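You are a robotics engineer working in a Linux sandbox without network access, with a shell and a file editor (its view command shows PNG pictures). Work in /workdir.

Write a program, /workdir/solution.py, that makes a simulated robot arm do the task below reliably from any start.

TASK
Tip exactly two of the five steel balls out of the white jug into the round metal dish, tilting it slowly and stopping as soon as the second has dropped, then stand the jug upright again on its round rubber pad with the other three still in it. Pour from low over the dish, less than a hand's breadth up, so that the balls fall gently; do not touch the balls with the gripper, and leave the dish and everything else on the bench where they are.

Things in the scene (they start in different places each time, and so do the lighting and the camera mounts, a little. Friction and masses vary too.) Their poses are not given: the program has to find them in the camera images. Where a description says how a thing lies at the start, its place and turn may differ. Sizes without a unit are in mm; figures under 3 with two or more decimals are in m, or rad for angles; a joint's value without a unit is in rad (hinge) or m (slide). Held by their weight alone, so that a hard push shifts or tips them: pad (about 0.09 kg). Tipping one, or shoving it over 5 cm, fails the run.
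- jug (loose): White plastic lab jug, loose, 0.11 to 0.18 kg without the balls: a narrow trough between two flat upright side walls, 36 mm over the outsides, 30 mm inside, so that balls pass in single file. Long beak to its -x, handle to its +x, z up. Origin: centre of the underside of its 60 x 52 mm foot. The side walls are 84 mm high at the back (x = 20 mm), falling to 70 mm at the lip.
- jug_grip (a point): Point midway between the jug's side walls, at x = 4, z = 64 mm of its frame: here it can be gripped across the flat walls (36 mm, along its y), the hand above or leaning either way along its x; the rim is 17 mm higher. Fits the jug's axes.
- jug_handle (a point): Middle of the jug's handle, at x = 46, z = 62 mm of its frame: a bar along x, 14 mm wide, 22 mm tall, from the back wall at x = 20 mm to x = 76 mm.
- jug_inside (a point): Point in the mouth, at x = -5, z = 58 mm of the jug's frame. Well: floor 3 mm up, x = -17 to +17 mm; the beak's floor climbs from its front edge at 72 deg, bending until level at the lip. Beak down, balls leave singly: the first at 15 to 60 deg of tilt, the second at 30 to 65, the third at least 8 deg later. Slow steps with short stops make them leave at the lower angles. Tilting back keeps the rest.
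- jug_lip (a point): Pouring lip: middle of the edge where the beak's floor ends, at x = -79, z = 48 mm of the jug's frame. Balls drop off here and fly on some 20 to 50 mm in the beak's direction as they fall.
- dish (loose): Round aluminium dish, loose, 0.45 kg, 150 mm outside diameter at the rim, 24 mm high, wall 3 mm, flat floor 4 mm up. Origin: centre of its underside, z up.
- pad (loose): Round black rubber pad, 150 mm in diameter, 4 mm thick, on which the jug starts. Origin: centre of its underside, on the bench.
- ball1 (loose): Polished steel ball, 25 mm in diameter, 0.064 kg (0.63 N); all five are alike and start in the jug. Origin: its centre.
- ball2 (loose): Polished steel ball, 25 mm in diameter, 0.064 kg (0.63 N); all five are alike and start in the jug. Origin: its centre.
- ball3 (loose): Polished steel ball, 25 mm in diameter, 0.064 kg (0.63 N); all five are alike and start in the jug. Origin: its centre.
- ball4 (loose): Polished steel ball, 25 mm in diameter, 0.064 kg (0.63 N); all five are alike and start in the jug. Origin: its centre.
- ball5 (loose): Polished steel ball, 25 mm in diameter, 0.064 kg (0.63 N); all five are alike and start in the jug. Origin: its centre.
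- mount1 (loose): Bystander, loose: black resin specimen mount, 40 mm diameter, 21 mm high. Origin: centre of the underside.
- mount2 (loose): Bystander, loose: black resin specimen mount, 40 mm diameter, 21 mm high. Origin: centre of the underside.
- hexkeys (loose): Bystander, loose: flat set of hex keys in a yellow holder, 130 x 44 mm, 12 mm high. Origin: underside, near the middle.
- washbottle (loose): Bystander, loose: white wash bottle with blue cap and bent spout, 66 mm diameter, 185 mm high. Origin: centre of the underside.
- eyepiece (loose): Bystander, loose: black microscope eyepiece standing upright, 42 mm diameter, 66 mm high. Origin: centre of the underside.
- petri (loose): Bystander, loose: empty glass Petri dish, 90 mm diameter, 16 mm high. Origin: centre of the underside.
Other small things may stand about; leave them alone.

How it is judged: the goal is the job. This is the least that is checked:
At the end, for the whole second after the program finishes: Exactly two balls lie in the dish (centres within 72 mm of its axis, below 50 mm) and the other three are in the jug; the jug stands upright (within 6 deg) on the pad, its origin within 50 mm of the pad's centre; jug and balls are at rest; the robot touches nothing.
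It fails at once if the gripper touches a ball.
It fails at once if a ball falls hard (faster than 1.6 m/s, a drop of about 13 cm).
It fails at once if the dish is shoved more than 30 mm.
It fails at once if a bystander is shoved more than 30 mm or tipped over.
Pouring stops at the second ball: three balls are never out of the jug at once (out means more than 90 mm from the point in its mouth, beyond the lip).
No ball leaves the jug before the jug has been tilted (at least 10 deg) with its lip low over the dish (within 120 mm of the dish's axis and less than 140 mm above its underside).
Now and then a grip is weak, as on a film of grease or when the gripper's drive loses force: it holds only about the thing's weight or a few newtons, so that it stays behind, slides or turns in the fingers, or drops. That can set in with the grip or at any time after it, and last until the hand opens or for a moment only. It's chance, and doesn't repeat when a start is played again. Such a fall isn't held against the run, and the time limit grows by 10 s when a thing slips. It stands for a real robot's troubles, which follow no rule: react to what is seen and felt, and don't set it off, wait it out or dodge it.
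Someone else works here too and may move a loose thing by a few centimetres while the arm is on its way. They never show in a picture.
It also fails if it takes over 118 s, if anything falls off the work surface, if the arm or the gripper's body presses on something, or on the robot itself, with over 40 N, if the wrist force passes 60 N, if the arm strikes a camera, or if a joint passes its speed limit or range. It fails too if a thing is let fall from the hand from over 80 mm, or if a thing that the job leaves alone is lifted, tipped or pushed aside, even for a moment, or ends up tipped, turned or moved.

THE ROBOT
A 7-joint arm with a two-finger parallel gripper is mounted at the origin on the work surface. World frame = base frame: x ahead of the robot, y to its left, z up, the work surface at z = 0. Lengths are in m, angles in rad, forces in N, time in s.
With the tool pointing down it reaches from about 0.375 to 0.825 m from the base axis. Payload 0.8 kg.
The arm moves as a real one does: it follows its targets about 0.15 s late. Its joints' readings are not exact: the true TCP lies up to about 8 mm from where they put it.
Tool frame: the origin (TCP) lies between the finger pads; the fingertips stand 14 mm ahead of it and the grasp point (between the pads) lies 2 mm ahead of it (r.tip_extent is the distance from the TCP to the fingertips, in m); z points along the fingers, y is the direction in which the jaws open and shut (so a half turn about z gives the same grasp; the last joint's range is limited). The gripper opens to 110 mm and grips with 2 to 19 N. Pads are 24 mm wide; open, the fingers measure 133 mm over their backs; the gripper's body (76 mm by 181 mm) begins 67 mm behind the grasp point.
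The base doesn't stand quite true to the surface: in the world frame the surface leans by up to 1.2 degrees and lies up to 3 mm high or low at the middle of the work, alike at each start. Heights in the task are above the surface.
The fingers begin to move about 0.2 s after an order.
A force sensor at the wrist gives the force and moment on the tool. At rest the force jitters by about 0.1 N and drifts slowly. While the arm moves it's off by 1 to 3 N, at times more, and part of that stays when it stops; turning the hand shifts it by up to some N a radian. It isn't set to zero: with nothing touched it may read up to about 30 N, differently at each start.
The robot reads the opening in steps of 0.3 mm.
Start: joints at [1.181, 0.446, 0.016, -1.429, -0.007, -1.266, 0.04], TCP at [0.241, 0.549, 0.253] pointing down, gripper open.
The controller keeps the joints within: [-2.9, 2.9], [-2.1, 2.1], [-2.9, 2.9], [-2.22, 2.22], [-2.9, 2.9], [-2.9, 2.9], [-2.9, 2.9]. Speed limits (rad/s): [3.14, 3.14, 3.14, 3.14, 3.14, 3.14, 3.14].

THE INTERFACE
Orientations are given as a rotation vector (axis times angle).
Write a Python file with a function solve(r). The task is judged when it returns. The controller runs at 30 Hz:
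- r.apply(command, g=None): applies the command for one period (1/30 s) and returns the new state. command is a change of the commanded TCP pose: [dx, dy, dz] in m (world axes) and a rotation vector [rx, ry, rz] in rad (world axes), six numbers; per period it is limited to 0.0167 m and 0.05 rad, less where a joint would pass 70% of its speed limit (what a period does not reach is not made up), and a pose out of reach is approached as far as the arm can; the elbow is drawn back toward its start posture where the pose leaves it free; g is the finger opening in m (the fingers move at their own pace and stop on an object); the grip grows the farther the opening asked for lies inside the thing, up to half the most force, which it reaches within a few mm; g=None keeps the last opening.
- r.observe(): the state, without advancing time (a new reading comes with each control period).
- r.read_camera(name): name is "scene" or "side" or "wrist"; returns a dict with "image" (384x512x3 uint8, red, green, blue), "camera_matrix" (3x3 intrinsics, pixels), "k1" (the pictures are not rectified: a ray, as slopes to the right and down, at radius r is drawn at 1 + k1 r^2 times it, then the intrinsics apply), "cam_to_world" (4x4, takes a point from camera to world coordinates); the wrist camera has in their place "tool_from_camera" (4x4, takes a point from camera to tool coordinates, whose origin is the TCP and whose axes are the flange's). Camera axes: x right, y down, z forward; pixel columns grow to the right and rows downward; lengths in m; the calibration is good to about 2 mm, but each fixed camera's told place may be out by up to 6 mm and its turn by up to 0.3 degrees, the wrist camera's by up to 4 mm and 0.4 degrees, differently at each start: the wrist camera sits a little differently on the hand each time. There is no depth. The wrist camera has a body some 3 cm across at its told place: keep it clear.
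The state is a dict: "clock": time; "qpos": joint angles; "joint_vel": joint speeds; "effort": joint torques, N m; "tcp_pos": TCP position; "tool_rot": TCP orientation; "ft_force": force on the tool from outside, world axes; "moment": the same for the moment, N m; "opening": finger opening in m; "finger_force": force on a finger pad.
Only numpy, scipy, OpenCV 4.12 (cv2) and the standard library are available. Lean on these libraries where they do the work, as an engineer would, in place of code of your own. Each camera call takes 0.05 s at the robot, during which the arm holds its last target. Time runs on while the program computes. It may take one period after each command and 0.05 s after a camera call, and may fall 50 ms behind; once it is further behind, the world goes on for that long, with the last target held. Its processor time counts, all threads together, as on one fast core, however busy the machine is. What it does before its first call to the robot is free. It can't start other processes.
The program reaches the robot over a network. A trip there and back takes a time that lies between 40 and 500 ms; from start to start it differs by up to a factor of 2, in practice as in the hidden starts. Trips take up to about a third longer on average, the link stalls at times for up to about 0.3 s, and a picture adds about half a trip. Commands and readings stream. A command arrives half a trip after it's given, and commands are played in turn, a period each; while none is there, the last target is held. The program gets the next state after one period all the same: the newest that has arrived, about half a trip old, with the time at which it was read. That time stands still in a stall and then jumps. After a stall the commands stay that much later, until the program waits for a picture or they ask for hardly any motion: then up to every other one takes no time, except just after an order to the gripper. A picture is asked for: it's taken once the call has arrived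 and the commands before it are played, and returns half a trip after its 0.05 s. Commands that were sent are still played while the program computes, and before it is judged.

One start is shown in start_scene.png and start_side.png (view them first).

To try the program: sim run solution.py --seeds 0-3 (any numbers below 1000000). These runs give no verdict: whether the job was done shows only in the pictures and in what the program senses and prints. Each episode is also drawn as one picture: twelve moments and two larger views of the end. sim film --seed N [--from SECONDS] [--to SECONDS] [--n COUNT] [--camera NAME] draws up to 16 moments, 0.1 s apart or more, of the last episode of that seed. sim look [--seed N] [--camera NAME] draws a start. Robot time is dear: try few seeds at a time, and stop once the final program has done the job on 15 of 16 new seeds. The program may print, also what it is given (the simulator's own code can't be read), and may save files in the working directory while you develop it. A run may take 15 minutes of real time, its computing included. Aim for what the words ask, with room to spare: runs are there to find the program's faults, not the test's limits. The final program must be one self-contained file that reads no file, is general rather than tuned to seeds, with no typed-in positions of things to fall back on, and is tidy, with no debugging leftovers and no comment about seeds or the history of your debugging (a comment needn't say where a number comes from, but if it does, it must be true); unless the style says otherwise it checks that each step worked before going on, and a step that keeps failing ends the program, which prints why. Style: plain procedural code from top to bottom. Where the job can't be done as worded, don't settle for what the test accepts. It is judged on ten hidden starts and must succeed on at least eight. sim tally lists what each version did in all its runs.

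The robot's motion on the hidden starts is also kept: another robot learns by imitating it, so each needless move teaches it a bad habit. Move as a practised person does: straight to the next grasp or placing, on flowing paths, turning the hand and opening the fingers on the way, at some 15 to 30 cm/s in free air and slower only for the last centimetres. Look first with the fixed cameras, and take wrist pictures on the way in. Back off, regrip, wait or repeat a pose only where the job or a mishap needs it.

View /workdir/start_scene.png

View /workdir/start_side.png

```bash
cd /workdir; ls -la; sim --help; sim run --help; sim look --help; sim film --help; nproc; python3 -c "import matplotlib; print('mpl')"
```

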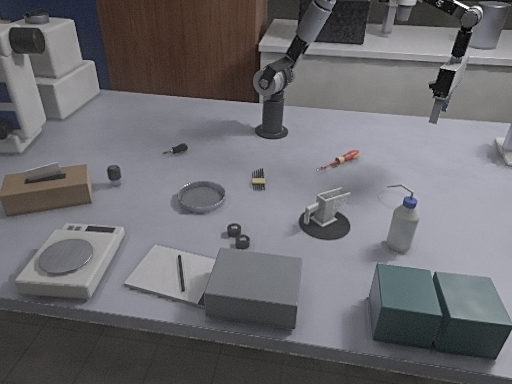

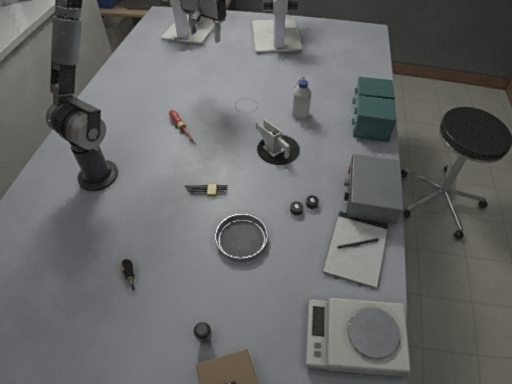

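```text
total 508
drwxr-xr-x  3 agent agent   4096 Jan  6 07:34 .
drwxr-xr-x 23 root  root    4096 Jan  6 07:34 ..
drwxr-xr-x  2 agent agent   4096 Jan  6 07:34 pics
-rw-r--r--  1 agent agent 264262 Jan  1  1970 start_scene.png
-rw-r--r--  1 agent agent 241281 Jan  1  1970 start_side.png
usage: sim [-h] {run,look,film,tally} ...

positional arguments:
  {run,look,film,tally}

options:
  -h, --help            show this help message and exit
usage: sim run [-h] [--seeds SEEDS] [--film] program

positional arguments:
  program

options:
  -h, --help     show this help message and exit
  --seeds SEEDS
  --film
usage: sim look [-h] [--seed SEED] [--camera CAMERA]

options:
  -h, --help       show this help message and exit
  --seed SEED
  --camera CAMERA
usage: sim film [-h] [--seed SEED] [--from START] [--to STOP] [--n N]
                [--camera CAMERA]

options:
  -h, --help       show this help message and exit
  --seed SEED
  --from START
  --to STOP
  --n N
  --camera CAMERA
4
Traceback (most recent call last):
  File "<string>", line 1, in <module>
    import matplotlib; print('mpl')
    ^^^^^^^^^^^^^^^^^
ModuleNotFoundError: No module named 'matplotlib'
```

```bash
cd /workdir; mkdir -p data; cat > grab.py <<'E'
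import numpy as np, pickle, time, os
def solve(r):
    s=r.observe(); print(s, r.tip_extent, [a for a in dir(r) if a[0]!='_'])
    d={'s':s}
    for n in ['scene','side','wrist']:
        d[n]=r.read_camera(n); print(n,{k:v for k,v in d[n].items() if k!='image'}, r.observe()['clock'])
    pickle.dump(d,open('data/g_%d.pkl'%(time.time()*1000),'wb'))
E
time sim run grab.py --seeds 0-1; ls data pics; sim look --seed 2; sim tally
```

```text
seed 0: ran (2.71 s)
  peaks (forces smoothed over 0.04 s; joint_speed as a share of its limit): {'wrist_N': 0.01, 'joint_speed': 0.0}
  printed:
    {'clock': 0.0, 'qpos': array([ 1.18118412,  0.44684037,  0.01566979, -1.43009693, -0.00682647,
           -1.26620931,  0.04040966]), 'joint_vel': array([-0.00272242, -0.00085419, -0.00184894,  0.00084033,  0.00104696,
            0.00235399,  0.0003397 ]), 'effort': array([ 1.08846785e-01, -1.69459424e+01, -5.05151616e-01,  6.92980321e+00,
           -3.28189246e-01, -7.43099982e-03,  1.09111667e-02]), 'tcp_pos': array([0.24106002, 0.54908568, 0.25176309]), 'tool_rot': array([ 2.62988593e+00,  1.71731667e+00, -2.15585893e-03]), 'ft_force': array([  3.3513376 ,   6.27395307, -10.49819771]), 'moment': array([ 0.14885125, -0.19309945, -0.07061285]), 'finger_force': 0.0, 'opening': 0.10980200000000001} 0.014 ['IKError', 'apply', 'observe', 'read_camera', 'tip_extent']
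    scene {'camera_matrix': array([[418.71969471,   0.        , 251.69051682],
           [  0.        , 418.71969471, 188.83155856],
           [  0.        ,   0.        ,   1.        ]]), 'k1': 0.04304665277803594, 'cam_to_world': array([[-0.16979733,  0.5702273 , -0.80374728,  1.53768571],
           [ 0.98546975,  0.09471389, -0.14099169,  0.19367072],
           [-0.00427128, -0.81600864, -0.57802392,  0.78297812],
           [ 0.        ,  0.        ,  0.        ,  1.        ]])} 0.325
    side {'camera_matrix': array([[383.9917015 ,   0.        , 251.43363392],
           [  0.        , 383.9917015 , 184.50915009],
           [  0.        ,   0.        ,   1.        ]]), 'k1': -0.12477534632036616, 'cam_to_world': array([[ 0.98460594,  0.13803701, -0.10722371,  0.67651127],
           [ 0.1745911 , -0.74752686,  0.64087561, -0.72327081],
           [ 0.00831195, -0.64973024, -0.76011942,  0.9343058 ],
           [ 0.        ,  0.        ,  0.        ,  1.        ]])} 0.8167
    wrist {'camera_matrix': array([[409.53658643,   0.        , 257.59229891],
           [  0.        , 409.53658643, 193.75321278],
           [  0.        ,   0.        ,   1.        ]]), 'k1': -0.05021326581208821, 'tool_from_camera': array([[-2.40694043e-04, -9.61058405e-01, -2.76345226e-01,
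             7.43434150e-02],
           [ 9.99999909e-01, -1.34354707e-04, -4.03738840e-04,
            -2.55058762e-02],
           [ 3.50888324e-04, -2.76345298e-01,  9.61058351e-01,
            -1.37667802e-01],
           [ 0.00000000e+00,  0.00000000e+00,  0.00000000e+00,
             1.00000000e+00]])} 1.2417
seed 1: ran (2.78 s)
  peaks (forces smoothed over 0.04 s; joint_speed as a share of its limit): {'wrist_N': 0.01, 'joint_speed': 0.0}
  printed:
    {'clock': 0.0, 'qpos': array([ 1.18119048,  0.44684619,  0.01566093, -1.43010326, -0.00682468,
           -1.26619249,  0.04039709]), 'joint_vel': array([-2.36805046e-03,  4.57682168e-05,  2.77444667e-03,  2.93673809e-03,
            1.35115398e-03,  5.14557612e-04,  1.03396678e-03]), 'effort': array([ 1.10433727e-01, -1.69341340e+01, -4.99474910e-01,  6.94385973e+00,
           -3.17670514e-01, -2.89576445e-03,  1.07262796e-02]), 'tcp_pos': array([0.24106099, 0.54908707, 0.25175732]), 'tool_rot': array([ 2.62987785e+00,  1.71733095e+00, -2.14815080e-03]), 'ft_force': array([ 0.88806978, -6.10043785, -2.71032096]), 'moment': array([-0.06066772,  0.01345141, -0.07452199]), 'finger_force': 0.0, 'opening': 0.10980200000000001} 0.014 ['IKError', 'apply', 'observe', 'read_camera', 'tip_extent']
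    scene {'camera_matrix': array([[418.71969471,   0.        , 251.69051682],
           [  0.        , 418.71969471, 188.83155856],
           [  0.        ,   0.        ,   1.        ]]), 'k1': 0.04304665277803594, 'cam_to_world': array([[-0.14175418,  0.55786062, -0.81773913,  1.54065324],
           [ 0.98989664,  0.07719583, -0.11893459,  0.17184257],
           [-0.00322288, -0.82633669, -0.56316719,  0.74485089],
           [ 0.        ,  0.        ,  0.        ,  1.        ]])} 0.3333
    side {'camera_matrix': array([[383.9917015 ,   0.        , 251.43363392],
           [  0.        , 383.9917015 , 184.50915009],
           [  0.        ,   0.        ,   1.        ]]), 'k1': -0.12477534632036616, 'cam_to_world': array([[ 0.98889214,  0.10320845, -0.10695961,  0.67601269],
           [ 0.14776522, -0.76037748,  0.63244884, -0.70878657],
           [-0.01605561, -0.64122859, -0.76718193,  0.94856595],
           [ 0.        ,  0.        ,  0.        ,  1.        ]])} 0.85
    wrist {'camera_matrix': array([[409.53658643,   0.        , 257.59229891],
           [  0.        , 409.53658643, 193.75321278],
           [  0.        ,   0.        ,   1.        ]]), 'k1': -0.05021326581208821, 'tool_from_camera': array([[-2.40694043e-04, -9.61058405e-01, -2.76345226e-01,
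             7.43434943e-02],
           [ 9.99999909e-01, -1.34354707e-04, -4.03738840e-04,
            -2.55055738e-02],
           [ 3.50888324e-04, -2.76345298e-01,  9.61058351e-01,
            -1.37671685e-01],
           [ 0.00000000e+00,  0.00000000e+00,  0.00000000e+00,
             1.00000000e+00]])} 1.3417
2 run
data:
g_1799220910450.pkl
g_1799220910463.pkl

pics:
picture: /workdir/pics/look_1.png
version 1, grab.py: 2 runs, on seeds 0-1; peak wrist force 0 N, highest fall 0 mm, largest shift of a thing to be left alone 0 mm
The program as it stands hasn't run.

real	0m4.360s
user	0m0.035s
sys	0m0.004s
```

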